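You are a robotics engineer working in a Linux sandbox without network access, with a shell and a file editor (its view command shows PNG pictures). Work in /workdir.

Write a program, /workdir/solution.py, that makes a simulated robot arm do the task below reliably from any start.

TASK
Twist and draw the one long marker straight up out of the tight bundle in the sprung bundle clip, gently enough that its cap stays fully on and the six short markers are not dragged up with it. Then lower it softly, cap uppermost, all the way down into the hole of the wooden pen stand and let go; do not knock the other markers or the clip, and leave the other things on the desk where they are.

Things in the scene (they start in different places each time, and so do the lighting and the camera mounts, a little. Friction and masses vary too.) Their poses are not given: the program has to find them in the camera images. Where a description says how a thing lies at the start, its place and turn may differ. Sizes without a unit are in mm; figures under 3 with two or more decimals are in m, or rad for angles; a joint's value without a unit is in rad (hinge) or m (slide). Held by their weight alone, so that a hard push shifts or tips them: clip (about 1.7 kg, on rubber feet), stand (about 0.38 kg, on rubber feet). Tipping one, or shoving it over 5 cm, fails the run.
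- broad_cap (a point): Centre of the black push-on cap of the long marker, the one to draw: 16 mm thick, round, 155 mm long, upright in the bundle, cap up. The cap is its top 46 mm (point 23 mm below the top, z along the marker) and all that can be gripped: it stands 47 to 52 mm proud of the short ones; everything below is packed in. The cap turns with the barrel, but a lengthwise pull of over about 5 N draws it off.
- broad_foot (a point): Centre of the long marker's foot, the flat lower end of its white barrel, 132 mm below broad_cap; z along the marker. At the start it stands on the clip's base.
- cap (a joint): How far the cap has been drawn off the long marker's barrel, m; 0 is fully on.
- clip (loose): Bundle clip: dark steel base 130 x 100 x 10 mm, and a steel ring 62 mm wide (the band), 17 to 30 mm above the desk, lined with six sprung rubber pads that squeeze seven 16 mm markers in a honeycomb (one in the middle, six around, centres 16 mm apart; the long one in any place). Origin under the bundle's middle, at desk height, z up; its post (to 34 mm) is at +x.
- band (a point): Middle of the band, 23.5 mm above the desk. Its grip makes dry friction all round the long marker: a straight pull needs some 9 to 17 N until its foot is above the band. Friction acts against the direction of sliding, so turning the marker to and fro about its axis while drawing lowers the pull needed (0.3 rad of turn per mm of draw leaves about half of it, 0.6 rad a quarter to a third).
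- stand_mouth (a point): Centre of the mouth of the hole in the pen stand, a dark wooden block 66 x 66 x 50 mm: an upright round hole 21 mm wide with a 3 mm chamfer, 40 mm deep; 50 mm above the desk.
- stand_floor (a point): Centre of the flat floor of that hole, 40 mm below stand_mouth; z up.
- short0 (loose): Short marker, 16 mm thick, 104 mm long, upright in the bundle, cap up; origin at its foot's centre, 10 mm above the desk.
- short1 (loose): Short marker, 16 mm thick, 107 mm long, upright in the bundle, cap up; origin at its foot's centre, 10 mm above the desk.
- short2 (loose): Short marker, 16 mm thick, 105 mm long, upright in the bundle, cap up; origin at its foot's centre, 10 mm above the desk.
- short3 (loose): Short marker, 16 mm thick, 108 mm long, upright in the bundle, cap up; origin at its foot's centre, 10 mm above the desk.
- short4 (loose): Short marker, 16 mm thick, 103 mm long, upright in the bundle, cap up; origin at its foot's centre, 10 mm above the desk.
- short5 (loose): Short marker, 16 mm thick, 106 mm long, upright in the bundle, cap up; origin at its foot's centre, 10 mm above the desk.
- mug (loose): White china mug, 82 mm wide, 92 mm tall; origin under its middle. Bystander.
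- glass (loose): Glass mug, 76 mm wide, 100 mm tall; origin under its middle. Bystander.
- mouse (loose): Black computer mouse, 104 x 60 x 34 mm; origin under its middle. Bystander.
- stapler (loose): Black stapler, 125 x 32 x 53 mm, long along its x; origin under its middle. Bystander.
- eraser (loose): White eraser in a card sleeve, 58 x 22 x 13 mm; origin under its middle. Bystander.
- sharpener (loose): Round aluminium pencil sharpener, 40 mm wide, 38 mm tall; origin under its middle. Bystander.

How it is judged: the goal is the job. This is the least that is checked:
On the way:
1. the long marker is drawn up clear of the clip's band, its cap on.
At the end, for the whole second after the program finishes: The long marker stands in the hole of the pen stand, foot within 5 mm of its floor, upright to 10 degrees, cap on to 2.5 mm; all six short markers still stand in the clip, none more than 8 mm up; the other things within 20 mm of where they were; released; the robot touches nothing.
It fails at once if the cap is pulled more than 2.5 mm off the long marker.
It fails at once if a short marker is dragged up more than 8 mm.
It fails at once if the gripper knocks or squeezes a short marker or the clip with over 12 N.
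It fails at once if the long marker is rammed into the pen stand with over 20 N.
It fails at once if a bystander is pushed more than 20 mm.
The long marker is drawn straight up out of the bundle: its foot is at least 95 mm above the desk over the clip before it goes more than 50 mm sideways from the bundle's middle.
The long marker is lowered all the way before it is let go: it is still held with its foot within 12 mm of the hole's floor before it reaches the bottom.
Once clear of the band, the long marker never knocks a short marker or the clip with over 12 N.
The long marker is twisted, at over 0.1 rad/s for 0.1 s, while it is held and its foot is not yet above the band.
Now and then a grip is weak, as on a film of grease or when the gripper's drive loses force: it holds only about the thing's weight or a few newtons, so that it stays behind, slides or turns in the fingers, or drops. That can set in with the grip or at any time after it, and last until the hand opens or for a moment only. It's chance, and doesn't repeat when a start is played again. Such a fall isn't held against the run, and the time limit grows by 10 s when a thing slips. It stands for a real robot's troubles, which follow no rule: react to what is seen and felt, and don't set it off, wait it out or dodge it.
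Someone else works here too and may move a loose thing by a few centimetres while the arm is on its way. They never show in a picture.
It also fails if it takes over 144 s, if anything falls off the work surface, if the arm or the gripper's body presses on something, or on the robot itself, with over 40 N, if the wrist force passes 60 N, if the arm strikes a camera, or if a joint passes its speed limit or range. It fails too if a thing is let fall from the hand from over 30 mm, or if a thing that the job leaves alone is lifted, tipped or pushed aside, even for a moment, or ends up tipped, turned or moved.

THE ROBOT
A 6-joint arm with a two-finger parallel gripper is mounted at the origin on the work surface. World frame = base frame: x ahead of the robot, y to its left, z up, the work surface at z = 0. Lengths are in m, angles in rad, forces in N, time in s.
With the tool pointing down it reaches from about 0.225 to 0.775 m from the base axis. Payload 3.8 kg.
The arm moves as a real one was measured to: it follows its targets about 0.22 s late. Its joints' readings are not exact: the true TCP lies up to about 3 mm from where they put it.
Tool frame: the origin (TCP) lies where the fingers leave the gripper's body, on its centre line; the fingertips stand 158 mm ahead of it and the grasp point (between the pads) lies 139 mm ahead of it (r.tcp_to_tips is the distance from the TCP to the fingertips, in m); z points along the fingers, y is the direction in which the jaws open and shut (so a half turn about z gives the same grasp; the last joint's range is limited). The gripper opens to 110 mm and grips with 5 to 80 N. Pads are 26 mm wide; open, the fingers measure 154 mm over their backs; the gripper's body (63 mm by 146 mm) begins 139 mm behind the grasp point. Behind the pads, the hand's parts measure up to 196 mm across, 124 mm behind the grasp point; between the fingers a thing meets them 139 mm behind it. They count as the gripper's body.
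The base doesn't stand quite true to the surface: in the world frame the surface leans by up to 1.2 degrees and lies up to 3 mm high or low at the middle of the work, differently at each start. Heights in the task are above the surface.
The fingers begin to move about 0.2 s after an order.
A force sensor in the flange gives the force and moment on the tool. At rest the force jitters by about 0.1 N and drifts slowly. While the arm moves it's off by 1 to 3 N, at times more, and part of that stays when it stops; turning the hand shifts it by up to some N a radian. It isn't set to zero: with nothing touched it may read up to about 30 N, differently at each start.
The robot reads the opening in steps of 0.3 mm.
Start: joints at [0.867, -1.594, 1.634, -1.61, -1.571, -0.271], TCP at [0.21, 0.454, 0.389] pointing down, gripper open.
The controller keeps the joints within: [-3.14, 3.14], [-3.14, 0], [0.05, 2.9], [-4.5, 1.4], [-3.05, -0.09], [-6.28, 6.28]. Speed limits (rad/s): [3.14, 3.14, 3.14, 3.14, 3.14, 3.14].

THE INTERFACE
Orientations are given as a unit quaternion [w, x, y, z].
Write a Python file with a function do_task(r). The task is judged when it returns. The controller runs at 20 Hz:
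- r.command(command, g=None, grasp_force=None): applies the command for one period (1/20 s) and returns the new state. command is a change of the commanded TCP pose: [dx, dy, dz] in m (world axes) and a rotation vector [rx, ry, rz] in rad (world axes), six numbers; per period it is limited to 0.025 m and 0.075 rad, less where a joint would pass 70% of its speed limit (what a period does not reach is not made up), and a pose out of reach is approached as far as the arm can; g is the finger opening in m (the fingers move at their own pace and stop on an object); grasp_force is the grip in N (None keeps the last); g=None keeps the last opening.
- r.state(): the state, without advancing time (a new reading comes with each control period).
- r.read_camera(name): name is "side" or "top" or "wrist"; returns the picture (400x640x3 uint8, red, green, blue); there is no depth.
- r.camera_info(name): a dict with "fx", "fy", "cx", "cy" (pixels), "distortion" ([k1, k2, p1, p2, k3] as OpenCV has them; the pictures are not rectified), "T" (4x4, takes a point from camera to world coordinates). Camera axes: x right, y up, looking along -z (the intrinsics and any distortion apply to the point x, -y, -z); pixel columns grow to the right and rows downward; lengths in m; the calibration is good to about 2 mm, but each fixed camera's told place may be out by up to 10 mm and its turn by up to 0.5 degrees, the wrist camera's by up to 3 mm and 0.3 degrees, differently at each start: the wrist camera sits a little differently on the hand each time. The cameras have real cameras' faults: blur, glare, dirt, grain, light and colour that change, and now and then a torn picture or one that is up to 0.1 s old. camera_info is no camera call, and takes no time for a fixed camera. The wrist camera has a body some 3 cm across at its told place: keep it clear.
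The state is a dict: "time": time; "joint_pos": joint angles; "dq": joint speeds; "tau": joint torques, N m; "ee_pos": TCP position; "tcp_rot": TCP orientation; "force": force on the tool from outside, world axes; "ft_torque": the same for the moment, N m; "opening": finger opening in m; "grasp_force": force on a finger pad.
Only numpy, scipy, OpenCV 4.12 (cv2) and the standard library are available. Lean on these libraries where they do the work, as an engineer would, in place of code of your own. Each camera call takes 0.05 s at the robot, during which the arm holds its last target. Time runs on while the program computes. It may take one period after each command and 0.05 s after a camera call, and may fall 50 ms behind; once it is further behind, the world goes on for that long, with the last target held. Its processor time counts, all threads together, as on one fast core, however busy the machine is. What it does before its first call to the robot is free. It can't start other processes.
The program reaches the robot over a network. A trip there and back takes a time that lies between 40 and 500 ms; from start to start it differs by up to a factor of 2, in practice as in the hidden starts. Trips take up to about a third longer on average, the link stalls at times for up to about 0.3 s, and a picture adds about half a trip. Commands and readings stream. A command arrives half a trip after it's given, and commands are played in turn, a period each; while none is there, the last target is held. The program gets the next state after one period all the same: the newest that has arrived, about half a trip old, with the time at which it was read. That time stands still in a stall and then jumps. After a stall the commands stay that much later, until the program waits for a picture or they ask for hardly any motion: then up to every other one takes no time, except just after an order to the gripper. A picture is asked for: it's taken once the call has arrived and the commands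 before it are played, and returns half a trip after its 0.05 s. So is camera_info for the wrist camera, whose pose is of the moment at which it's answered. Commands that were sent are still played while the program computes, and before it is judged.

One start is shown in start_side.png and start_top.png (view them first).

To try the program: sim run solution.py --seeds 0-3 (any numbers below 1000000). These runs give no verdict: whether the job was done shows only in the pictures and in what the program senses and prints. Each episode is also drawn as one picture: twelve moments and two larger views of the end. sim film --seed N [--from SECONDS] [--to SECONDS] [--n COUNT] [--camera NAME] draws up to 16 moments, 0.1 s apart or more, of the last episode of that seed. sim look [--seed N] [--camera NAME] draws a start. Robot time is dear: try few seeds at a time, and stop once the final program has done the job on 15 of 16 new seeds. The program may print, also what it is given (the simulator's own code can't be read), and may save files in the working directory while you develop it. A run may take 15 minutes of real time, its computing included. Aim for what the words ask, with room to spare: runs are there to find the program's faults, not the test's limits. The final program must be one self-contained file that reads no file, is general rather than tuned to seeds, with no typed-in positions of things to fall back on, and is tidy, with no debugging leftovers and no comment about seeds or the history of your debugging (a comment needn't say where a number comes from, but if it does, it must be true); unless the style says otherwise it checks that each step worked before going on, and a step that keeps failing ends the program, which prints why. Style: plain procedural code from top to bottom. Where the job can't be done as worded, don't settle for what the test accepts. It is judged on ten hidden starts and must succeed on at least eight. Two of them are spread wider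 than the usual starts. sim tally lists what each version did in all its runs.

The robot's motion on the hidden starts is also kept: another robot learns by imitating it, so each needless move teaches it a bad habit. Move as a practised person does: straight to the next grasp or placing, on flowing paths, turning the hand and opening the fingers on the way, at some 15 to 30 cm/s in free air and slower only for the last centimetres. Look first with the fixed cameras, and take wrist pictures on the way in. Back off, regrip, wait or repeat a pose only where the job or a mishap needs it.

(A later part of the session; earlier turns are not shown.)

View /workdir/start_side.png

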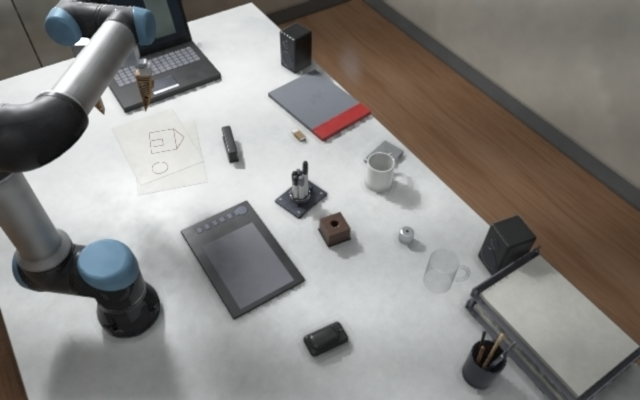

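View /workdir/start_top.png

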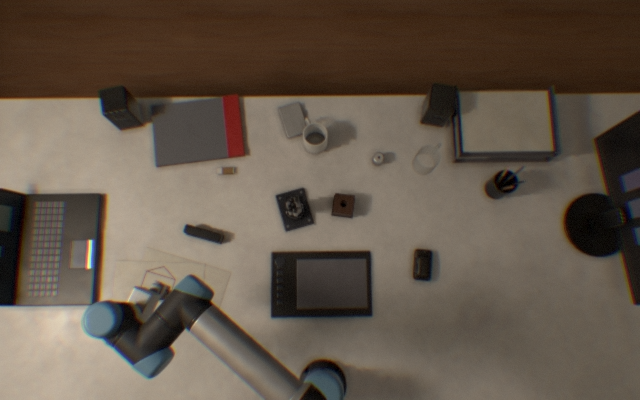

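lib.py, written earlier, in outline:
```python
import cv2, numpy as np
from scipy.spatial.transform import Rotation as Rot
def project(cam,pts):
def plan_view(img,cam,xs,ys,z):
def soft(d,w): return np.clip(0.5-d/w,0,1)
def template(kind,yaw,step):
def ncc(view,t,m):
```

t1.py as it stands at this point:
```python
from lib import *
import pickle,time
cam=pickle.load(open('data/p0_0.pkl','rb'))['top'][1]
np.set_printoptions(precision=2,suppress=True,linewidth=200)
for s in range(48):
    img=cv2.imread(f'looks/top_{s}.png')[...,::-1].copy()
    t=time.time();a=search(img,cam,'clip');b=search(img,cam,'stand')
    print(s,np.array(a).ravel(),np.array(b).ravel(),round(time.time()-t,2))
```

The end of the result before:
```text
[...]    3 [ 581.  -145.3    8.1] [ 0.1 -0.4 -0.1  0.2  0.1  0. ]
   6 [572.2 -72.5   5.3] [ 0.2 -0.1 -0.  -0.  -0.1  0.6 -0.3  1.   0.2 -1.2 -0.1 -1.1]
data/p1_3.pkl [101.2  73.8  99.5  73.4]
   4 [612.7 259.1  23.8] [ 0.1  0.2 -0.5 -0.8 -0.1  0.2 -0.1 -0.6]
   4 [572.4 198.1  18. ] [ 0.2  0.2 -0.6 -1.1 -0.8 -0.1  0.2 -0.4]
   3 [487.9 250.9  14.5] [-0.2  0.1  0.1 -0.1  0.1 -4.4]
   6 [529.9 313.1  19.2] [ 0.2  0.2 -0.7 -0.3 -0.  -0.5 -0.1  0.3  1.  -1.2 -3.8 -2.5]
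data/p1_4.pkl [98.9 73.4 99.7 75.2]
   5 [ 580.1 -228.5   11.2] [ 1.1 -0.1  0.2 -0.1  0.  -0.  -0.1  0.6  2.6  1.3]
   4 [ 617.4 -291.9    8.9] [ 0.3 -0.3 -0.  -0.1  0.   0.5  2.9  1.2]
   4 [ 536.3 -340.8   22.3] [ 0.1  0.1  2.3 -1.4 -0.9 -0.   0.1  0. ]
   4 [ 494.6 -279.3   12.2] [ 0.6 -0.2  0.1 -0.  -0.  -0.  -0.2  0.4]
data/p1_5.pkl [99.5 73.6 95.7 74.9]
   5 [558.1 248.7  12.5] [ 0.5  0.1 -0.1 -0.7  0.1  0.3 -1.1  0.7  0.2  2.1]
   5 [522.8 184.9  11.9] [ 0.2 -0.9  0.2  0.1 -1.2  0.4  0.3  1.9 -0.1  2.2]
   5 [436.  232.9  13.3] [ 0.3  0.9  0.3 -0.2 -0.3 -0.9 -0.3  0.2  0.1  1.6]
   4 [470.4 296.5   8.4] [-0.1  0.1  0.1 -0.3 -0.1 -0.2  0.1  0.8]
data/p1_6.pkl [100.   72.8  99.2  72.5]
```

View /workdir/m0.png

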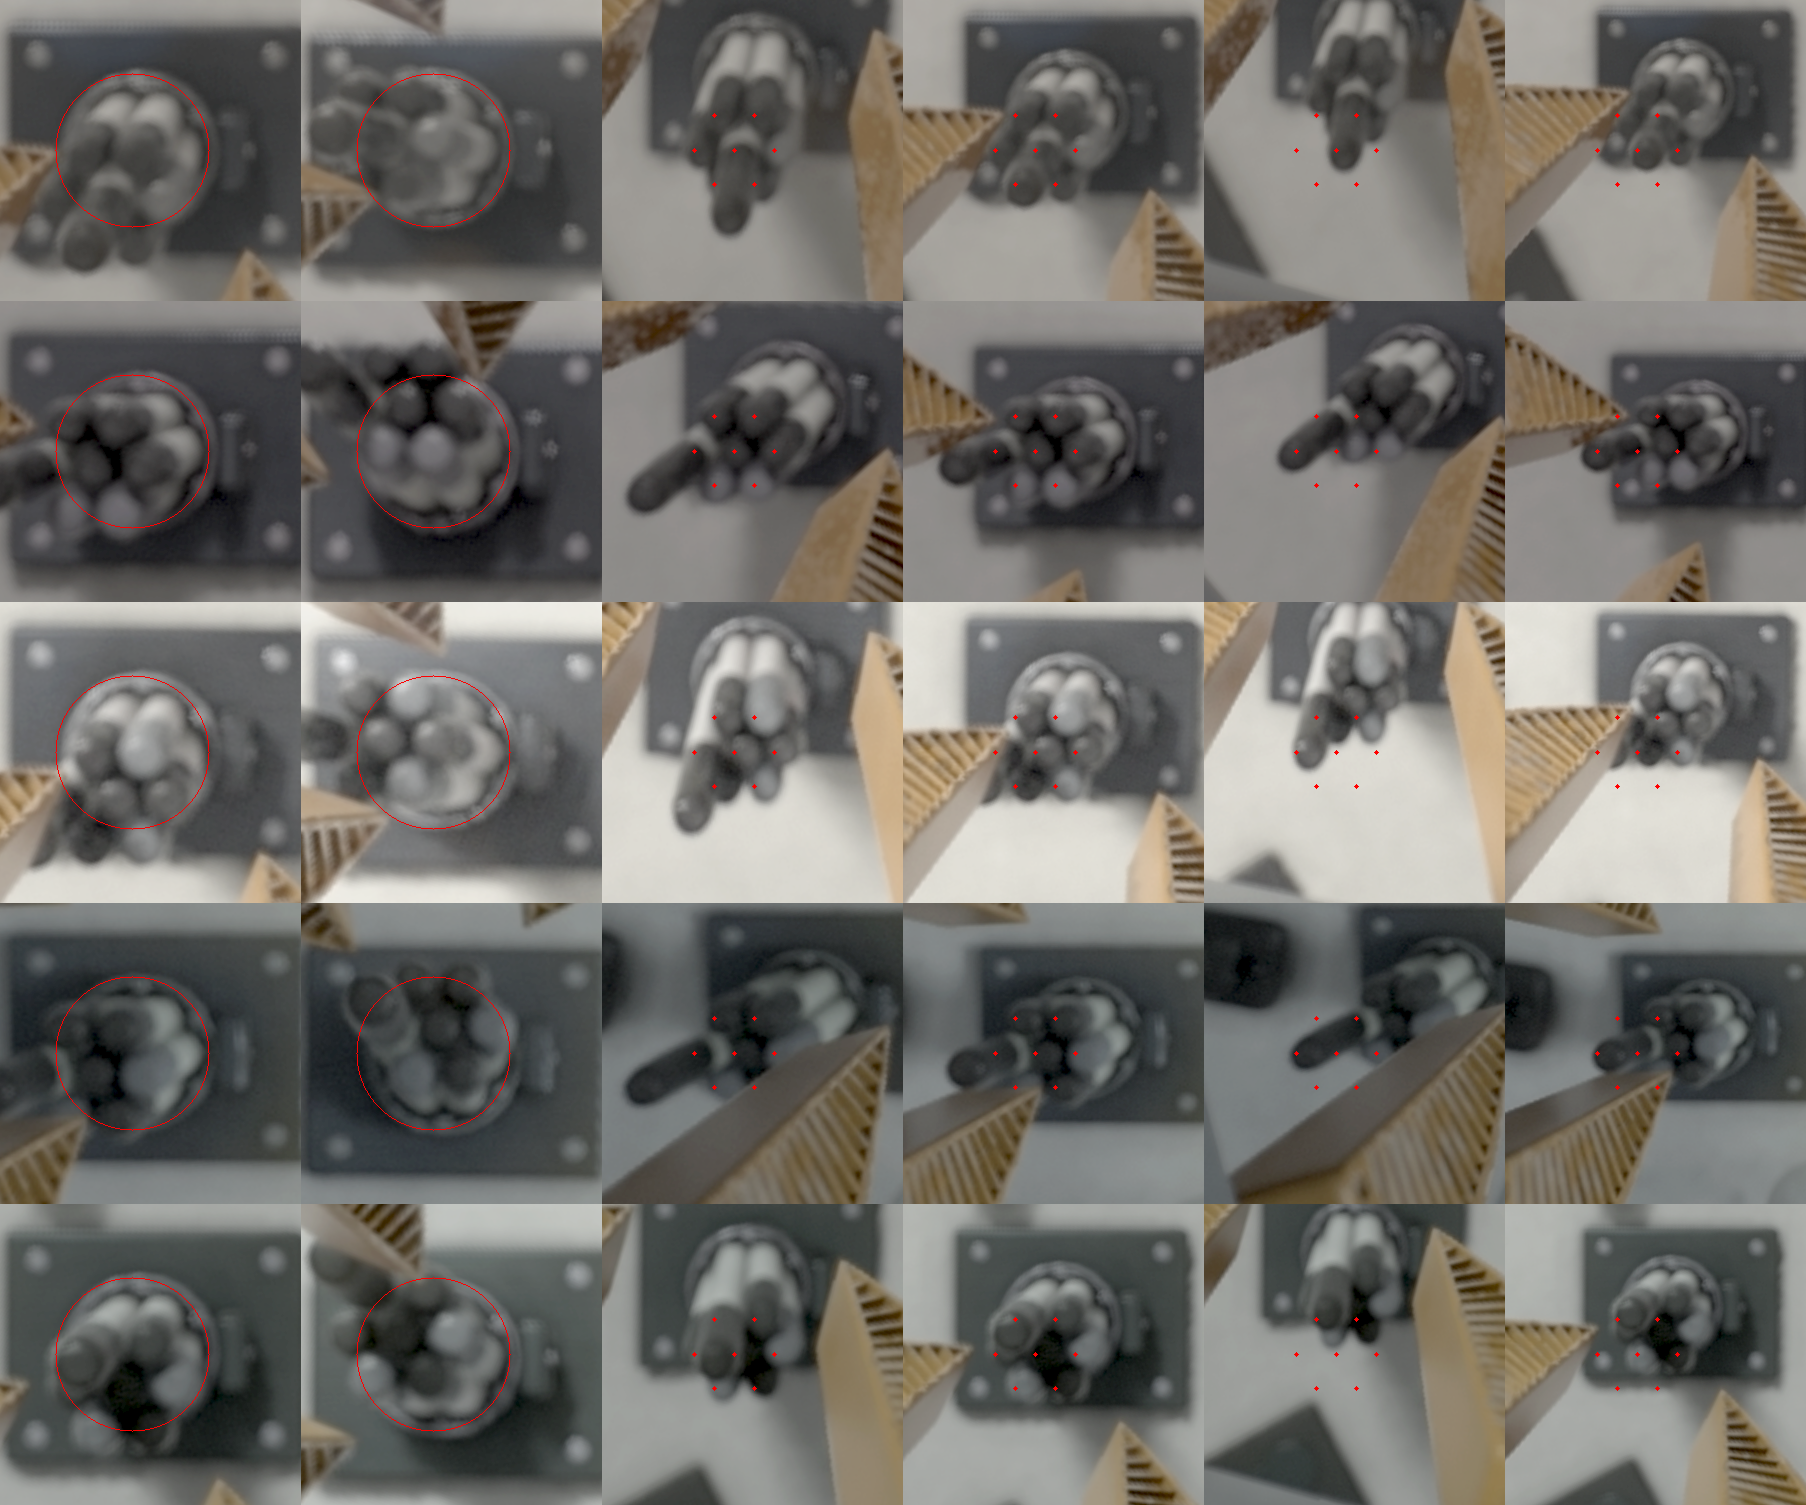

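```bash
cd /workdir; cat > f1.py <<'E'
from lib import *
import pickle
from scipy.ndimage import map_coordinates as mc
np.set_printoptions(precision=2,suppress=True,linewidth=200)
D=pickle.load(open('data/p0_0.pkl','rb'));cam=dict(D['wrist'][1]);s=D['state']
H=np.eye(4);H[:3,:3]=Rot.from_quat(s['tcp_rot'],scalar_first=True).as_matrix();H[:3,3]=s['ee_pos']
cam['T']=np.linalg.inv(H)@cam['T'];print(cam['T'])
K=np.array([[cam['fx'],0,cam['cx']],[0,cam['fy'],cam['cy']],[0,0,1]])
def onplane(uv,y):
    d=np.c_[cv2.undistortPoints(np.array(uv,float).reshape(-1,1,2),K,cam['distortion'])[:,0],np.ones(len(uv))]@FLIP@cam['T'][:3,:3].T
    o=cam['T'][:3,3];return o+d*((y-o[1])/d[:,1:2])
rows=np.array([228,236,244,270,280,290,300,310,320,330])
A=[]
for i in range(24):
    im=cv2.GaussianBlur(cv2.imread(f'looks/wrist_{i}.png').astype(np.float32),(0,0),.8);o=[]
    for side in (0,1):
        for v in rows:
            u0=(240 if v<255 else 241-(v-255)*.72) if side==0 else (414 if v<255 else 413+(v-255)*.70)
            u=u0+np.arange(-8,8,.1)
            g=np.linalg.norm([np.gradient(mc(im[...,c],[u*0+v,u],order=3)) for c in range(3)],axis=0)
            o.append(u[g.argmax()])
    A.append(o)
A=np.array(A);print(A);m=np.array([np.mean(np.sort(a)[2:-2]) for a in A.T]);n=len(rows)
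print(onplane(np.c_[m[:n],rows],.0551)*1e3,onplane(np.c_[m[n:],rows],-.0551)*1e3)
print(project(cam,[[0,.055,.158],[0,-.055,.158]]))
E
python3 f1.py
```

```text
[[ 0.   -0.98 -0.2  -0.07]
 [-1.   -0.    0.    0.  ]
 [-0.    0.2  -0.98 -0.06]
 [ 0.    0.    0.    1.  ]]
[[239.7 240.1 240.3 232.2 226.3 220.1 214.2 208.2 202.1 194.9 413.2 412.7 412.6 422.2 429.1 436.6 443.6 450.9 458.1 465.2]
 [235.9 236.2 236.4 226.6 219.9 213.3 206.8 200.4 193.8 187.8 408.7 408.6 407.8 418.5 425.3 431.9 438.6 445.6 452.7 458.9]
 [240.2 240.7 241.1 232.3 226.1 219.9 214.  208.1 201.5 194.9 412.7 412.6 411.8 421.5 428.5 434.8 441.8 448.6 455.8 462.7]
 [238.3 238.9 239.2 229.  223.1 216.9 210.2 204.3 197.7 190.6 412.6 411.8 411.6 423.2 430.4 437.2 444.7 451.8 459.3 466.4]
 [239.9 240.3 240.7 228.4 222.  215.7 209.8 203.6 196.6 190.9 410.9 410.7 410.3 424.3 431.4 438.7 445.8 453.3 460.5 467.5]
 [240.8 241.1 241.3 228.2 221.7 215.3 209.4 202.5 196.2 189.6 412.7 412.5 411.7 427.2 434.5 441.6 449.2 456.4 463.8 471. ]
 [239.3 239.9 240.2 231.3 225.2 219.2 213.1 207.1 200.8 194.4 413.8 413.7 413.4 425.7 433.2 440.3 448.1 455.3 462.5 470. ]
 [237.8 238.1 238.4 228.3 222.3 215.7 209.4 203.1 196.3 189.6 411.2 410.7 410.6 421.6 428.6 435.6 442.6 449.7 456.8 463.9]
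 [237.6 238.  238.2 228.4 222.1 215.5 209.2 203.  196.  190.1 410.8 410.6 410.  420.1 426.9 433.6 440.6 447.2 454.  461.1]
 [241.  241.3 241.8 231.7 225.5 219.6 213.3 207.2 201.  194.9 414.6 413.8 413.6 425.4 432.7 439.7 447.1 454.3 461.5 468.6]
 [236.2 236.9 237.2 227.4 221.3 214.9 208.6 202.4 195.9 190.  407.9 407.7 407.5 417.7 424.5 431.4 438.2 444.8 451.6 458.5]
 [241.3 242.  242.2 233.6 227.6 221.8 215.7 209.3 202.1 194.9 413.7 413.  412.7 422.4 429.1 435.7 442.7 449.7 456.7 463.5]
 [238.1 238.3 238.5 227.6 220.9 215.5 208.7 201.8 195.5 189.  412.  411.7 411.3 423.4 430.3 437.7 444.8 452.5 459.6 466.7]
 [241.3 241.9 242.2 232.4 226.3 220.3 214.1 208.2 201.5 194.9 415.6 414.8 414.6 425.8 433.4 440.6 447.5 454.6 461.8 468.8]
 [239.8 240.2 240.4 232.  225.8 219.6 213.8 207.8 201.6 194.9 412.8 412.6 412.  422.8 429.7 437.1 443.9 450.8 457.8 465.7]
 [234.  234.3 234.9 224.3 217.5 211.  204.  196.8 190.2 183.3 408.6 407.8 407.6 418.6 425.4 431.8 438.9 445.8 453.  459.7]
 [238.1 238.3 239.  230.9 224.5 218.3 211.7 205.9 198.9 192.9 412.  411.7 411.3 420.3 427.2 433.8 440.8 447.6 454.3 461.7]
 [237.8 238.2 238.7 226.4 220.  213.6 206.8 200.2 194.1 187.5 412.5 411.7 411.6 424.3 430.8 438.  446.4 453.6 461.3 469.1]
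 [239.2 239.4 240.1 232.5 226.4 220.1 213.8 207.9 201.9 194.9 413.5 412.7 412.5 421.4 428.6 435.5 442.4 449.5 456.3 463.5]
 [236.7 237.1 237.3 226.7 220.3 214.2 207.3 200.9 194.7 187.8 409.6 409.  408.7 419.3 426.2 433.1 439.7 446.4 453.5 460.3]
 [238.6 239.1 239.3 229.4 223.2 217.2 210.5 204.5 199.  192.7 412.6 411.9 411.7 423.  430.2 437.3 444.4 451.7 459.3 466.5]
 [239.2 239.8 240.1 228.6 222.4 216.2 209.4 203.3 197.2 190.3 412.8 412.6 411.9 424.8 431.8 438.9 446.3 453.4 460.2 467.3]
 [240.1 240.5 241.  231.1 225.3 219.2 213.1 207.  200.5 194.4 412.5 411.7 411.5 424.1 430.6 437.3 444.7 451.7 458.7 466. ]
 [239.  239.2 239.7 231.  224.5 218.6 211.8 206.3 200.1 193.4 413.7 413.6 412.7 422.4 429.2 436.6 444.1 451.8 459.1 466.3]]
[[ -4.3   55.1  159.17]
 [  1.05  55.1  159.16]
 [  6.41  55.1  159.02]
 [ 12.8   55.1  131.31]
 [ 12.83  55.1  117.59]
 [ 12.9   55.1  105.62]
 [ 12.82  55.1   94.73]
 [ 12.91  55.1   85.33]
 [ 12.81  55.1   76.57]
 [ 12.69  55.1   68.64]] [[ -5.18 -55.1  155.85]
 [  0.07 -55.1  155.76]
 [  5.37 -55.1  155.69]
 [ 11.79 -55.1  128.66]
 [ 11.9  -55.1  115.29]
 [ 11.98 -55.1  103.49]
 [ 11.92 -55.1   92.77]
 [ 11.91 -55.1   83.31]
 [ 11.89 -55.1   74.79]
 [ 11.86 -55.1   67.11]]
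[[238.95 234.97]
 [410.79 234.86]]
```

```bash
cd /workdir; cat > vis.py <<'E'
import cv2
import numpy as np
from scipy.ndimage import map_coordinates
from scipy.optimize import least_squares
from scipy.spatial.transform import Rotation

cv2.setNumThreads(1)

# Sizes, m.
TIPS = 0.158                  # TCP to fingertips
PAD_HALF = 0.0126             # half the width of a pad, as its outline shows it
LENGTH, RADIUS, CAP = 0.155, 0.008, 0.046
BASE_TOP = 0.010              # the clip's base, on which the markers stand
BASE_HALF = (0.065, 0.050)
BUNDLE = np.array([-0.005, 0.0, 0.0])     # the bundle's middle, from the middle of the base
SCREWS = np.array([[x, y, 0.001] for x in (-0.050, 0.050) for y in (-0.037, 0.037)])
SLOTS = np.array([[0.0, 0.0, 0.0]] + [[0.016 * np.cos(a), 0.016 * np.sin(a), 0.0]
                                      for a in np.arange(6) * np.pi / 3])
STAND_TOP, STAND_HALF, HOLE_RADIUS, HOLE_DEPTH = 0.050, 0.033, 0.0105, 0.040
UP = np.array([0.0, 0.0, 1.0])


# ---------------------------------------------------------------- pictures

def unit(v):
    return v / np.linalg.norm(v, axis=-1, keepdims=True)


def turn(yaw):
    return Rotation.from_rotvec([0.0, 0.0, yaw])


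def make_view(picture, camera):
    """A picture with its camera, in log brightness so that contrasts do not depend on the light."""
    colour = np.log(cv2.GaussianBlur(picture.astype(np.float32), (0, 0), 0.8) + 10)
    grey = cv2.transform(colour, np.full((1, 3), 1 / 3, np.float32))
    return dict(camera, colour=colour, grey=grey)


def project(view, points):
    """Pixels of world points."""
    p = (np.asarray(points) - view["T"][:3, 3]) @ view["T"][:3, :3]
    x, y = -p[..., 0] / p[..., 2], p[..., 1] / p[..., 2]
    k1, k2, p1, p2, k3 = view["distortion"]
    q = np.minimum(x * x + y * y, 1.5)
    f = 1 + q * (k1 + q * (k2 + q * k3))
    return np.stack([view["fx"] * (x * f + 2 * p1 * x * y + p2 * (q + 2 * x * x)) + view["cx"],
                     view["fy"] * (y * f + 2 * p2 * x * y + p1 * (q + 2 * y * y)) + view["cy"]], -1)


def sample(image, pixels):
    if image.ndim == 3:
        return np.stack([sample(image[..., c], pixels) for c in range(3)], -1)
    return map_coordinates(image, [pixels[..., 1], pixels[..., 0]], order=1, mode="nearest")


def plan_view(view, centre, reach, step):
    """The level plane through centre as seen from above, and the world point of each cell."""
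    xs, ys = (np.arange(-int(a / step), int(a / step) + 1) * step for a in reach)
    points = centre + np.stack(np.meshgrid(xs, ys, [0.0], indexing="ij"), -1)[:, :, 0]
    pixels = project(view, points).astype(np.float32)
    return cv2.remap(view["colour"], pixels, None, cv2.INTER_LINEAR, borderMode=cv2.BORDER_REPLICATE), points


def rectangle(half_x, half_y, count):
    """Points on the outline of a level rectangle, and their outward normals."""
    t = np.linspace(-0.85, 0.85, count)[:, None]
    sides = np.array([[1.0, 0, 0], [0, 1, 0], [-1, 0, 0], [0, -1, 0]])
    points = np.vstack([n + t * np.cross(UP, n) for n in sides]) * [half_x, half_y, 0]
    return points, np.repeat(sides, count, 0)


def circle(radius, count):
    a = np.arange(count) * 2 * np.pi / count
    normals = np.stack([np.cos(a), np.sin(a), 0 * a], -1)
    return radius * normals, normals


def match_outline(grey, step, points, normals, yaws, spots=None):
    """Per cell of a plan view, how well a dark outline with bright spots fits (0 to 1) and at what yaw."""
    smooth = cv2.GaussianBlur(grey, (0, 0), 0.8)
    slope = np.dstack(np.gradient(smooth))
    slope /= np.linalg.norm(slope, axis=2, keepdims=True) + 0.04
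    layers = [slope[..., 0], slope[..., 1]]
    if spots is not None:
        layers.append(np.tanh((smooth - cv2.GaussianBlur(grey, (0, 0), 0.006 / step)) / 0.12))
    pad = int(np.linalg.norm(points, axis=1).max() / step) + 2
    layers = np.pad(np.array(layers), ((0, 0), (pad, pad), (pad, pad)))
    rows, cols = grey.shape
    scores = np.zeros((len(yaws), rows, cols), np.float32)
    for score, yaw in zip(scores, yaws):
        for (i, j, _), n in zip(np.rint(turn(yaw).apply(points) / step).astype(int) + pad,
                                (turn(yaw).apply(normals) / len(points)).astype(np.float32)):
            score += n[0] * layers[0, i:i + rows, j:j + cols] + n[1] * layers[1, i:i + rows, j:j + cols]
        if spots is not None:
            for i, j, _ in np.rint(turn(yaw).apply(spots) / step).astype(int) + pad:
                score += 0.1 * layers[2, i:i + rows, j:j + cols]
    return scores.max(0), yaws[scores.argmax(0)]


def best_cell(score):
    return np.unravel_index(score.argmax(), score.shape)


def spot_clip(view, centre, reach, step):
    """The best match of the clip's base in a region: its middle, yaw and score."""
    colour, cells = plan_view(view, centre, np.add(reach, 0.085), step)
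    score, yaw = match_outline(colour.mean(2), step, *rectangle(0.064, 0.049, 10),
                               np.radians(np.arange(-90, 90, 6.0)), SCREWS)
    score[np.any(np.abs(cells - centre)[..., :2] > reach, -1)] = -1
    k = best_cell(score)
    return cells[k], yaw[k], score[k]


def spot_stand(view, centre, reach, step):
    """The best match of the stand's top (a reddish square with a dark hole): its middle, yaw and score."""
    colour, cells = plan_view(view, centre, np.add(reach, 0.050), step)
    grey = colour.mean(2)
    square, yaw = match_outline(grey, step, *rectangle(STAND_HALF, STAND_HALF, 7), np.radians(np.arange(0, 90, 7.5)))
    hole, _ = match_outline(grey, step, *circle(0.009, 16), np.zeros(1))
    red = colour[..., 0] - colour[..., 1]
    red = cv2.GaussianBlur(red, (0, 0), 0.015 / step) - np.median(red)
    score = 0.5 * square + 0.35 * hole + np.clip(red, -0.15, 0.15)
    score[np.any(np.abs(cells - centre)[..., :2] > reach, -1)] = -1
    k = best_cell(score)
    return cells[k], yaw[k], score[k]


def find_edges(view, points, normals, span, polarity=1):
    """The strongest edge within span pixels across each outline point: pixel, direction and strength.

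    Polarity 1 takes edges that are brighter outside, -1 darker outside, 0 any change of colour."""
    pixels = project(view, points)
    across = unit(project(view, points + 0.0005 * normals) - pixels)
    t = np.arange(-span - 1, span + 1.01, 0.25)
    profile = sample(view["grey" if polarity else "colour"], pixels[:, None] + t[:, None] * across[:, None])
    rise = profile[:, 8:] - profile[:, :-8]
    rise = polarity * rise if polarity else np.linalg.norm(rise, axis=2)
    k = rise.argmax(1)
    strength = np.where((k > 0) & (k < rise.shape[1] - 1), rise.max(1), 0.0)
    return pixels + t[4:-4][k, None] * across, across, strength


def edge_errors(view, points, edges):
    pixels, across, strength = edges
    return np.sum((project(view, points) - pixels) * across, -1) * np.clip(strength / 0.1, 0, 1)


def mount_shift(view, opening):
    """How far the wrist camera sits from its told place, judged by the pads' outline (view in the tool frame)."""
    points, normals = [], []
    for side in (-1, 1):
        y = side * opening / 2
        points += [[x, y, TIPS] for x in np.linspace(-0.008, 0.008, 8)]
        points += [[PAD_HALF, y, z] for z in np.linspace(0.100, 0.148, 12)]
        normals += [[0, -side, 0]] * 20
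    points, normals = np.array(points), np.array(normals, float)
    grid = np.stack(np.meshgrid(*[np.arange(-0.004, 0.0041, 0.0005)] * 2, [0.0]), -1).reshape(-1, 1, 3)
    inner, outer = (sample(view["colour"], project(view, points - grid + s * normals)) for s in (-0.0008, 0.0008))
    shift = grid[np.minimum(np.linalg.norm(outer - inner, axis=2), 0.4).sum(1).argmax(), 0]
    edges = find_edges(view, points - shift, normals, 2.5, 0)
    return least_squares(lambda s: np.r_[edge_errors(view, points - s, edges), s / 0.002], shift,
                         loss="cauchy", f_scale=0.6, x_scale=0.001).x


def find_screws(view, base, yaw):
    """The screws of the clip's base that show near their expected places: (numbers, pixels)."""
    blobs = cv2.GaussianBlur(view["grey"], (0, 0), 1.6) - cv2.GaussianBlur(view["grey"], (0, 0), 3.6)
    grid = np.stack(np.meshgrid(*[np.arange(-5, 5.1, 0.25)] * 2), -1).reshape(-1, 2)
    numbers, pixels = [], []
    for number, expected in enumerate(project(view, base + turn(yaw).apply(SCREWS))):
        value = sample(blobs, expected + grid)
        peak = grid[value.argmax()]
        near = np.linalg.norm(grid - peak, axis=1) < 3
        if value.max() > 0.04 and np.abs(peak).max() < 4.5:
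            weight = np.maximum(value[near] - 0.6 * value.max(), 0)
            numbers.append(number)
            pixels.append(expected + np.average(grid[near], 0, weight))
    return numbers, np.reshape(pixels, (-1, 2))


def fit_clip(views, base, yaw, height_doubt):
    """The middle of the top of the clip's base and its yaw, from its screws and outline in wrist views."""
    outline, normals = rectangle(BASE_HALF[0] - 0.001, BASE_HALF[1] - 0.001, 8)
    pose = np.r_[base, yaw]
    for span in (4, 2):
        seen = [(v, find_screws(v, pose[:3], pose[3]),
                 find_edges(v, pose[:3] + turn(pose[3]).apply(outline), turn(pose[3]).apply(normals), span))
                for v in views]

        def errors(q):
            screws, rim = q[:3] + turn(q[3]).apply(SCREWS), q[:3] + turn(q[3]).apply(outline)
            parts = [[0.3 * (q[2] - base[2]) / height_doubt]]
            for v, (numbers, pixels), edges in seen:
                parts += [(project(v, screws[numbers]) - pixels).ravel(), 0.12 * edge_errors(v, rim, edges)]
            return np.concatenate(parts)

        pose = least_squares(errors, pose, loss="cauchy", f_scale=0.7, x_scale=[0.001] * 3 + [0.02]).x
    return pose[:3], pose[3]


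def cap_outline(view, top):
    """Points round the outline of an upright cap, from its top, and their outward normals."""
    sight = unit(top - view["T"][:3, 3])
    side = unit(np.cross(sight, UP))
    far = np.cross(side, sight)
    a = np.linspace(0, np.pi, 11)[:, None]
    dome = np.cos(a) * side + np.sin(a) * far
    depth = np.linspace(0.012, 0.042, 6)[:, None]
    a = np.linspace(0.25, 0.75, 5)[:, None] * np.pi
    rim = np.cos(a) * side - np.sin(a) * np.cross(UP, side)
    points = np.vstack([0.0068 * dome - 0.006 * UP, 0.0073 * side - depth * UP, -0.0073 * side - depth * UP,
                        RADIUS * rim - CAP * UP])
    return points, np.vstack([dome, np.tile(side, (6, 1)), np.tile(-side, (6, 1)), np.tile(-far, (5, 1))])


def cap_scores(view, tops):
    """How well a dark cap with its top at each of tops shows in a view (up to 1)."""
    points, normals = cap_outline(view, tops.mean(0))
    gap = np.linalg.norm(tops.mean(0) - view["T"][:3, 3]) * 1.5 / view["fx"]
    inner, outer = (sample(view["grey"], project(view, tops[:, None] + points + s * normals)) for s in (-gap, gap))
    rise = outer - inner
    return np.mean(rise / (np.abs(rise) + 0.25), 1)


def level_grid(reach, step):
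    g = np.arange(-reach, reach + step / 2, step)
    grid = np.stack(np.meshgrid(g, g, [0.0]), -1).reshape(-1, 3)
    return grid[np.linalg.norm(grid, axis=1) <= reach + 1e-9]
E
cat > t2.py <<'E'
from vis import *
import pickle,glob,time
np.set_printoptions(precision=2,suppress=True,linewidth=200)
cam=pickle.load(open('data/p0_0.pkl','rb'))['top'][1]
for s in range(48):
    v=make_view(cv2.imread(f'looks/top_{s}.png')[...,::-1].copy(),cam);o=[]
    t=time.time()
    for f,z in((spot_clip,.01),(spot_stand,.05)):
        a=f(v,np.array([.55,0,z]),(.25,.45),.004)
        o+=[*a[0][:2],a[1],a[2]]
    t=time.time()-t
    import vis
    sec=[]
    for f,z in((spot_clip,.01),(spot_stand,.05)):
        def bc(sc):
            k=np.unravel_index(sc.argmax(),sc.shape);sc[max(k[0]-8,0):k[0]+8,max(k[1]-8,0):k[1]+8]=-1
            return np.unravel_index(sc.argmax(),sc.shape)
        old=vis.best_cell;vis.best_cell=bc
        a=f(v,np.array([.55,0,z]),(.25,.45),.004);vis.best_cell=old;sec+=[*a[0][:2],a[2]]
    print(s,np.array(o),np.array(sec),round(t,2))
E
python3 t2.py
```

```text
0 [ 0.55  0.28 -0.63  0.81  0.55 -0.08  0.26  0.79] [ 0.36 -0.32  0.61  0.39 -0.3   0.46] 0.17
1 [ 0.55 -0.27  0.52  0.92  0.64  0.31  1.18  0.6 ] [ 0.46  0.4   0.64  0.36 -0.33  0.54] 0.14
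2 [ 0.55  0.17 -0.42  1.07  0.62 -0.1   1.05  0.79] [ 0.62 -0.13  0.64  0.42  0.44  0.52] 0.13
3 [ 0.63 -0.12  0.    1.03  0.62  0.25  1.05  0.64] [ 0.37 -0.38  0.58  0.6  -0.15  0.57] 0.12
4 [ 0.51  0.25 -0.63  0.88  0.47 -0.16  1.05  0.81] [ 0.46 -0.2   0.59  0.41 -0.36  0.62] 0.12
5 [ 0.62 -0.04 -0.21  0.98  0.65  0.14  1.18  0.64] [ 0.63  0.12  0.58  0.59 -0.07  0.5 ] 0.13
6 [ 0.56 -0.07 -0.21  1.18  0.59  0.22  0.39  0.79] [ 0.36 -0.36  0.66  0.6   0.19  0.54] 0.13
7 [ 0.61 -0.13 -0.42  0.99  0.52  0.32  0.39  0.61] [ 0.52  0.3   0.61  0.61 -0.17  0.58] 0.13
8 [ 0.58  0.29  0.31  1.02  0.5  -0.23  1.31  0.82] [ 0.35 -0.37  0.63  0.38 -0.35  0.56] 0.14
9 [ 0.59 -0.04  0.31  1.    0.59  0.24  0.79  0.65] [0.59 0.22 0.59 0.56 0.22 0.56] 0.13
10 [ 0.58  0.11 -0.52  1.02  0.6  -0.14  0.39  0.8 ] [ 0.35 -0.35  0.59  0.47  0.35  0.49] 0.14
11 [ 0.59  0.09 -0.63  0.94  0.5  -0.04  1.05  0.68] [ 0.33 -0.32  0.53  0.74  0.    0.46] 0.13
12 [ 0.65 -0.24 -0.31  1.06  0.57  0.14  0.92  0.63] [ 0.4   0.42  0.68  0.66 -0.26  0.53] 0.15
13 [ 0.55 -0.13 -0.31  1.06  0.54  0.1   0.92  0.69] [ 0.43 -0.31  0.57  0.75  0.26  0.44] 0.12
14 [ 0.59 -0.15  0.42  0.99  0.59  0.08  0.39  0.72] [0.58 0.06 0.64 0.45 0.32 0.49] 0.17
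15 [ 0.57  0.14 -0.63  1.1   0.49 -0.24  1.44  0.77] [0.37 0.14 0.53 0.53 0.14 0.51] 0.14
16 [ 0.42 -0.29 -0.21  1.02  0.53  0.08  0.39  0.69] [0.51 0.06 0.6  0.45 0.38 0.56] 0.14
17 [ 0.63  0.18 -0.21  1.01  0.54 -0.24  0.13  0.8 ] [0.36 0.14 0.62 0.64 0.14 0.52] 0.13
18 [ 0.52 -0.22 -0.52  1.    0.61  0.21  0.39  0.66] [0.6  0.19 0.63 0.58 0.18 0.49] 0.15
19 [ 0.6  -0.19 -0.52  1.03  0.62  0.32  0.39  0.64] [ 0.63  0.31  0.59  0.38 -0.34  0.56] 0.13
20 [ 0.66 -0.22  0.    1.1   0.52  0.26  0.79  0.69] [ 0.3   0.44  0.6   0.71 -0.44  0.47] 0.14
21 [ 0.45  0.27 -0.42  0.99  0.63 -0.04  1.18  0.81] [ 0.63 -0.06  0.65  0.46  0.24  0.59] 0.13
22 [ 0.52 -0.2   0.1   1.04  0.51  0.2   0.39  0.67] [0.3  0.45 0.69 0.53 0.33 0.48] 0.15
23 [ 0.71  0.13 -0.52  1.03  0.53 -0.06  1.18  0.8 ] [ 0.53 -0.08  0.59  0.72  0.1   0.64] 0.14
24 [ 0.67 -0.08  0.    1.12  0.57  0.2   1.18  0.69] [0.58 0.19 0.65 0.57 0.17 0.61] 0.15
25 [ 0.64  0.14 -0.1   0.93  0.51 -0.22  0.39  0.78] [0.42 0.33 0.64 0.59 0.1  0.55] 0.1
26 [ 0.64  0.08  0.21  1.02  0.63 -0.27  1.05  0.79] [ 0.63 -0.29  0.59  0.47  0.37  0.47] 0.11
27 [ 0.62 -0.12 -0.21  1.08  0.53  0.19  1.18  0.7 ] [0.33 0.43 0.65 0.3  0.39 0.6 ] 0.13
28 [ 0.53  0.27 -0.63  1.02  0.51 -0.14  0.39  0.8 ] [0.3  0.45 0.64 0.47 0.38 0.49] 0.15
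29 [ 0.51  0.21 -0.31  1.    0.53 -0.2   1.44  0.82] [ 0.37 -0.42  0.64  0.39 -0.4   0.58] 0.13
30 [ 0.62  0.16  0.1   1.06  0.53 -0.1   1.18  0.75] [ 0.35 -0.35  0.64  0.45  0.35  0.53] 0.15
31 [ 0.65 -0.19  0.    1.08  0.49  0.2   1.18  0.74] [ 0.41 -0.39  0.58  0.5   0.17  0.56] 0.14
32 [ 0.66 -0.01 -0.21  1.01  0.63  0.13  0.26  0.7 ] [ 0.41 -0.31  0.56  0.4  -0.34  0.56] 0.14
33 [ 0.61 -0.27 -0.31  0.98  0.6   0.09  0.13  0.74] [ 0.36 -0.37  0.58  0.38 -0.35  0.52] 0.15
34 [ 0.61  0.3   0.1   0.97  0.65 -0.11  0.52  0.81] [ 0.35  0.15  0.57  0.45 -0.36  0.53] 0.14
35 [ 0.55 -0.32  0.52  1.12  0.5   0.13  0.65  0.75] [ 0.37 -0.38  0.65  0.65  0.36  0.51] 0.15
36 [ 0.63  0.3  -0.1   0.92  0.62 -0.06  0.39  0.76] [ 0.62 -0.09  0.62  0.6  -0.1   0.54] 0.14
37 [ 0.6  -0.16  0.21  1.02  0.58  0.09  0.92  0.72] [0.6  0.07 0.58 0.47 0.32 0.53] 0.13
38 [ 0.57  0.19  0.1   1.07  0.59 -0.25  0.13  0.7 ] [ 0.4  -0.38  0.65  0.52  0.16  0.58] 0.14
39 [ 0.68 -0.12 -0.21  0.82  0.52  0.23  1.31  0.67] [0.35 0.15 0.56 0.41 0.34 0.45] 0.14
40 [ 0.66 -0.19 -0.52  0.99  0.52  0.29  1.31  0.69] [0.54 0.28 0.61 0.54 0.26 0.59] 0.12
41 [ 0.65  0.13  0.31  0.92  0.6  -0.27  0.13  0.71] [ 0.4  -0.35  0.57  0.43 -0.32  0.41] 0.14
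42 [ 0.57  0.13  0.31  0.94  0.61 -0.15  0.13  0.68] [ 0.42 -0.35  0.65  0.55  0.09  0.58] 0.14
43 [ 0.58  0.25  0.31  0.94  0.59 -0.14  1.18  0.8 ] [ 0.4  -0.35  0.62  0.56  0.2   0.54] 0.13
44 [ 0.53  0.1   0.63  1.05  0.59 -0.08  1.31  0.73] [ 0.41 -0.34  0.6   0.43  0.34  0.45] 0.14
45 [ 0.52  0.25  0.31  1.1   0.57 -0.09  0.    0.78] [ 0.3   0.44  0.7   0.38 -0.37  0.48] 0.13
46 [ 0.62  0.24  0.1   0.9   0.65 -0.24  0.39  0.75] [ 0.37 -0.36  0.61  0.59  0.2   0.54] 0.15
47 [ 0.59  0.22 -0.52  0.97  0.49 -0.3   0.39  0.76] [ 0.37 -0.38  0.56  0.62  0.19  0.54] 0.15
```

```bash
cd /workdir; cat > mot.py <<'E'


# ---------------------------------------------------------------- motion

PERIOD = 0.05


def hand_pose(state):
    return np.array(state["ee_pos"]), Rotation.from_quat(state["tcp_rot"], scalar_first=True)


def step_to(r, hand, position, rotation, **grip):
    """One control period towards a pose; hand keeps the pose commanded so far."""
    change = np.r_[position - hand["position"], (rotation * hand["rotation"].inv()).as_rotvec()]
    hand.update(position=position, rotation=rotation)
    return r.command(change, **grip)


def hold(r, seconds, **grip):
    return [r.command(np.zeros(6), **grip) for _ in range(round(seconds / PERIOD))][-1]


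def move(r, hand, position, rotation=None, speed=0.28, **grip):
    start, first = hand["position"], hand["rotation"]
    swing = np.zeros(3) if rotation is None else (rotation * first.inv()).as_rotvec()
    length = np.linalg.norm(position - start)
    seconds = max(length / speed + 0.4, np.linalg.norm(swing) / 1.2 + 0.4)
    n = int(seconds / PERIOD) + 1
    t = (np.arange(n) + 0.5) * PERIOD
    pace = np.sin(np.pi / 2 * np.minimum(np.minimum(t, t[::-1]) / 0.4, 1)) ** 2
    for u in np.cumsum(pace) / pace.sum():
        state = step_to(r, hand, start + u * (position - start), Rotation.from_rotvec(u * swing) * first, **grip)
    return state


def pose_matrix(position, rotation):
    matrix = np.eye(4)
    matrix[:3, :3], matrix[:3, 3] = rotation.as_matrix(), position
    return matrix


def wrist_view(r, camera):
    hold(r, 0.35)
    picture = r.read_camera("wrist")
    return make_view(picture, dict(camera, T=pose_matrix(*hand_pose(r.state())) @ camera["T"]))


def swing_between(a, b):
    return Rotation.align_vectors([unit(b)], [unit(a)])[0]


def find_cap(views, base, yaw):
    tops = np.array([base + turn(a).apply(BUNDLE + s) + LENGTH * UP for a in (yaw,) for s in SLOTS])
    grid = level_grid(0.007, 0.0005)
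    scores = np.array([sum(cap_scores(v, top + grid) for v in views) - 0.05 * (np.linalg.norm(grid, axis=1) / 0.005) ** 2 for top in tops])
    slot, k = best_cell(scores)
    print('slots', scores.max(1).round(2), grid[k]*1e3)
    return tops[slot] + grid[k], tops[slot] - LENGTH * UP


def do_task(r):
    np.set_printoptions(precision=4,suppress=True,linewidth=200)
    state = r.state()
    hand = dict(zip(("position", "rotation"), hand_pose(state)))
    camera = r.camera_info("wrist")
    camera["T"] = np.linalg.inv(pose_matrix(*hand_pose(state))) @ camera["T"]
    top = make_view(r.read_camera("top"), r.camera_info("top"))
    base, yaw, score = spot_clip(top, np.array([0.55, 0, BASE_TOP]), (0.25, 0.45), 0.004)
    mouth, _, _ = spot_stand(top, np.array([0.55, 0, STAND_TOP]), (0.25, 0.45), 0.004)
    print(base,yaw,score,mouth)
    upright = turn(-0.5) * hand["rotation"]
    heading = unit((base - hand["position"]) * [1, 1, 0])
    eye = base - 0.19 * heading + 0.39 * UP
    aim = unit(camera["T"][:3, :3] @ [0.25, 0.12, -1.0])
    tilted = swing_between(upright.apply(aim), base + 0.07 * UP - eye) * upright
    move(r, hand, eye - tilted.apply(camera["T"][:3, 3]), tilted)
    first = wrist_view(r, camera)
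    shift = mount_shift(dict(first, T=camera["T"]), r.state()["opening"])
    camera["T"][:3, 3] += shift
    first["T"][:3, 3] += tilted.apply(shift)
    base, yaw, score = spot_clip(first, base, (0.07, 0.07), 0.002)
    base, yaw = fit_clip([first], base, yaw, 0.005)
    cap, foot = find_cap([first], base, yaw)
    print('shift',shift,base,yaw,score,cap)
    move(r, hand, cap + (TIPS + 0.02) * UP, upright, g=0.06)
    second = wrist_view(r, camera)
    print('2nd', spot_clip(second, base, (0.05, 0.05), 0.002), fit_clip([second], base, yaw, 0.002))
    base, yaw = fit_clip([first, second], base, yaw, 0.01)
    find_cap([first], base, yaw);find_cap([second], base, yaw)
    cap, foot = find_cap([first, second], base, yaw)
    print(base,yaw,cap)
    axis = unit(cap - foot + 0.05*UP)
    grasp = swing_between(UP, axis) * upright
    move(r, hand, cap + (TIPS - 0.036) * axis, grasp, speed=0.1, g=0.04)
    wrist_view(r, camera)
    hold(r, 0.8, g=0.0, grasp_force=40)
    wrist_view(r, camera)
    p0 = hand["position"]; h=0; a=0
    for sweep in range(10):
        span = 2.6*(-1)**sweep*(0.5 if sweep in (0,9) else 1)
        n = int(abs(span)/0.07)+5
        t = (np.arange(n) + 0.5)
        pace = np.sin(np.pi / 2 * np.minimum(np.minimum(t, t[::-1]) / 5, 1)) ** 2
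        lift = np.where((t>7)&(t[::-1]>3),pace,0)*0.00008
        for da,dh in zip(pace/pace.sum()*span,lift):
            a+=da;h+=dh
            step_to(r, hand, p0+h*axis, Rotation.from_rotvec(a*axis)*grasp)
    print('h',h)
    wrist_view(r, camera)
    move(r, hand, p0+0.03*axis, speed=0.01)
    move(r, hand, p0+0.13*axis, speed=0.05)
    wrist_view(r, camera)
    move(r, hand, np.r_[mouth[:2],hand['position'][2]])
    v=wrist_view(r, camera)
    m=spot_stand(v,mouth,(.06,.06),.001);print(m)
    move(r, hand, m[0]+(0.05+0.155+TIPS-0.036)*UP,upright)
    wrist_view(r, camera)
    move(r, hand, m[0]+(0.015+0.155+TIPS-0.036)*UP)
    wrist_view(r, camera)
    hold(r,.5,grasp_force=6)
    move(r, hand, m[0]+(-0.042+0.155+TIPS-0.036)*UP,speed=.02)
    wrist_view(r, camera)
    hold(r,.8,g=0.06)
    wrist_view(r, camera)
    move(r, hand, hand['position']+0.07*UP)
    wrist_view(r, camera)
E
cat > logger.py <<'E'

import pickle as _pk, os as _os, copy as _cp, builtins as _bi
_task = do_task
class _Log:
    def __init__(s, r): s.r=r; s.S=[]; s.P=[]; s.I=[]; s.tcp_to_tips=r.tcp_to_tips; s.out=[]
    def state(s): return s.r.state()
    def command(s,c,**k):
        st=s.r.command(c,**k); s.S.append((np.array(c),k,st)); return st
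    def read_camera(s,n):
        im=s.r.read_camera(n); s.P.append((n,im,s.r.state())); return im
    def camera_info(s,n):
        i=s.r.camera_info(n); s.I.append((n,_cp.deepcopy(i),s.r.state())); return i
def do_task(r):
    L=_Log(r); f0=r.state()['force']
    try: _task(L)
    finally:
        k=len(_os.listdir('logs'))
        while True:
            try: f=open(f'logs/{k:03d}.pkl','xb'); break
            except FileExistsError: k+=1
        _pk.dump(dict(S=L.S,P=L.P,I=L.I),f); f.close(); print('log',k)
E
mkdir -p logs; cat vis.py mot.py logger.py > dev.py; sim run dev.py --seeds 2-4
cat > pl.py <<'E'
import pickle,sys,cv2,numpy as np
from scipy.spatial.transform import Rotation as Rot
def plot(k):
    D=pickle.load(open(f'logs/{k:03d}.pkl','rb'));S=[s[2] for s in D['S']]
    t=np.array([s['time'] for s in S]);g=lambda n:np.array([s[n] for s in S])
    F=g('force')-g('force')[0];M=g('ft_torque')-g('ft_torque')[0]
    ch=[('F',F),('Mz',M[:,2:]),('Mxy',M[:,:2]),('z',g('ee_pos')[:,2:]),('q6',g('joint_pos')[:,5:]),('tau6',g('tau')[:,5:]),('grip',g('grasp_force')[:,None]),('open',g('opening')[:,None])]
    W,H=1800,150;out=[]
    for n,a in ch:
        h=H*2 if n=='F' else H
        im=np.full((h,W,3),255,np.uint8);lo,hi=a.min(),a.max()+1e-9
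        if n=='open':hi=.03
        for s in range(0,int(t[-1])+1,2): x=int(s/t[-1]*(W-1));cv2.line(im,(x,0),(x,h),(225,)*3);cv2.putText(im,str(s),(x,h-3),0,.35,(0,0,0))
        for j in range(a.shape[1]): cv2.polylines(im,[np.c_[t/t[-1]*(W-1),(hi-a[:,j])/(hi-lo)*(h-10)+5].astype(np.int32)],False,[(0,0,255),(0,160,0),(255,0,0)][j])
        cv2.putText(im,f'{n} {lo:.3f}..{hi:.3f}',(5,15),0,.5,(0,0,0));im[-1]=0;out.append(im)
    cv2.imwrite(f'p{k}.png',np.vstack(out))
    I=[cv2.putText(p[1][...,::-1].copy(),f"{p[2]['time']:.1f}",(5,20),0,.6,(0,0,255),2) for p in D['P']]
    while len(I)%3:I.append(I[0]*0)
    cv2.imwrite(f'i{k}.png',np.vstack([np.hstack(I[j:j+3]) for j in range(0,len(I),3)]))
for k in sys.argv[1:]: plot(int(k))
E
python3 pl.py 0 1 2
```

```text
seed 2: ran (47.98 s, 0.32 s of it while the program computed)
  peaks (forces smoothed over 0.04 s; joint_speed as a share of its limit): {'wrist_N': 13.97, 'joint_speed': 0.46}; upsets: ['stand was moved 19 mm at 38.2 s']
  printed:
    [0.57  0.152 0.01 ] -0.5235987755982988 1.119693 [ 0.63  -0.128  0.05 ]
    slots [ 0.55  0.18 -0.03  0.09  0.24  0.09  0.17] [ 2.  -3.5  0. ]
    shift [-0.0001  0.0008 -0.0004] [0.5597 0.1465 0.0065] -0.49924958086554855 1.0150644 [0.5573 0.1454 0.1615]
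    2nd (array([0.5577, 0.1485, 0.0065]), np.float64(-0.5235987755982988), np.float32(1.2046354)) (array([0.5571, 0.1496, 0.0077]), np.float64(-0.4925453792091974))
    slots [ 0.54  0.15 -0.05  0.08  0.23  0.11  0.16] [ 1. -3.  0.]
    slots [0.27 0.2  0.19 0.16 0.28 0.11 0.15] [-4. -2.  0.]
    slots [0.8  0.4  0.1  0.2  0.53 0.29 0.34] [ 0.5 -3.   0. ]
    [0.5578 0.1491 0.0119] -0.4943274151797223 [0.5539 0.1485 0.1669]
    h 0.022375536707435098
    (array([ 0.626, -0.123,  0.05 ]), np.float64(1.0471975511965976), np.float32(0.56742346))
    log 1
seed 3: ran (48.92 s, 0.33 s of it while the program computed)
  peaks (forces smoothed over 0.04 s; joint_speed as a share of its limit): {'wrist_N': 12.6, 'joint_speed': 0.46}; upsets: ['stand was moved 25 mm at 2.8 s']
  printed:
    [ 0.626 -0.116  0.01 ] 0.10471975511965978 1.021693 [0.59  0.248 0.05 ]
    slots [ 0.04  0.05  0.17  0.35  0.55  0.2  -0.07] [-2. -3.  0.]
    shift [0.0001 0.0002 0.0016] [ 0.6287 -0.1064  0.0044] 0.09044676126817759 1.0945677 [ 0.6058 -0.1113  0.1594]
    2nd (array([ 0.6267, -0.1064,  0.0044]), np.float64(0.10471975511965978), np.float32(1.1932151)) (array([ 0.6272, -0.1044,  0.0037]), np.float64(0.09033599555284887))
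    slots [ 0.05  0.06  0.17  0.36  0.54  0.2  -0.08] [-1.5 -3.5  0. ]
    slots [0.24 0.4  0.54 0.13 0.53 0.26 0.18] [ 2. -0.  0.]
    slots [0.26 0.49 0.48 0.43 1.07 0.45 0.07] [-2.  -2.5  0. ]
    [ 0.6275 -0.1047  0.007 ] 0.09231293666581164 [ 0.6046 -0.1091  0.162 ]
    h 0.022375536707435098
    (array([0.583, 0.282, 0.05 ]), np.float64(1.1780972450961724), np.float32(0.6579336))
    log 0
seed 4: ran (49.62 s, 0.31 s of it while the program computed)
  peaks (forces smoothed over 0.04 s; joint_speed as a share of its limit): {'wrist_N': 13.93, 'joint_speed': 0.46}
  printed:
    [0.49  0.236 0.01 ] -0.5235987755982988 0.9653272 [ 0.486 -0.176  0.05 ]
    slots [ 0.09 -0.09  0.27  0.56  0.29  0.03  0.08] [ 4.5 -0.5  0. ]
    shift [-0.0001  0.0004 -0.0008] [0.4988 0.2385 0.0067] -0.5078120992071367 1.06336 [0.4987 0.2565 0.1617]
    2nd (array([0.4968, 0.2385, 0.0067]), np.float64(-0.5235987755982988), np.float32(1.1713947)) (array([0.4975, 0.2406, 0.0079]), np.float64(-0.5009859644369871))
    slots [ 0.12 -0.07  0.28  0.56  0.29  0.02  0.08] [ 4. -1.  0.]
    slots [ 0.4   0.39  0.51  0.2   0.26 -0.06  0.14] [-1.5 -3.5  0. ]
    slots [ 0.42  0.39  0.66  0.72  0.51 -0.03  0.23] [ 2.5 -0.5  0. ]
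    [0.4976 0.2404 0.0091] -0.5033295114321563 [0.4954 0.2583 0.1641]
    h 0.022375536707435098
    (array([ 0.502, -0.175,  0.05 ]), np.float64(1.1780972450961724), np.float32(0.67063725))
    log 2
seed 2 drawn, picture: /workdir/pics/film_10_2.png
seed 3 drawn, picture: /workdir/pics/film_10_3.png
seed 4 drawn, picture: /workdir/pics/film_10_4.png
3 run
```

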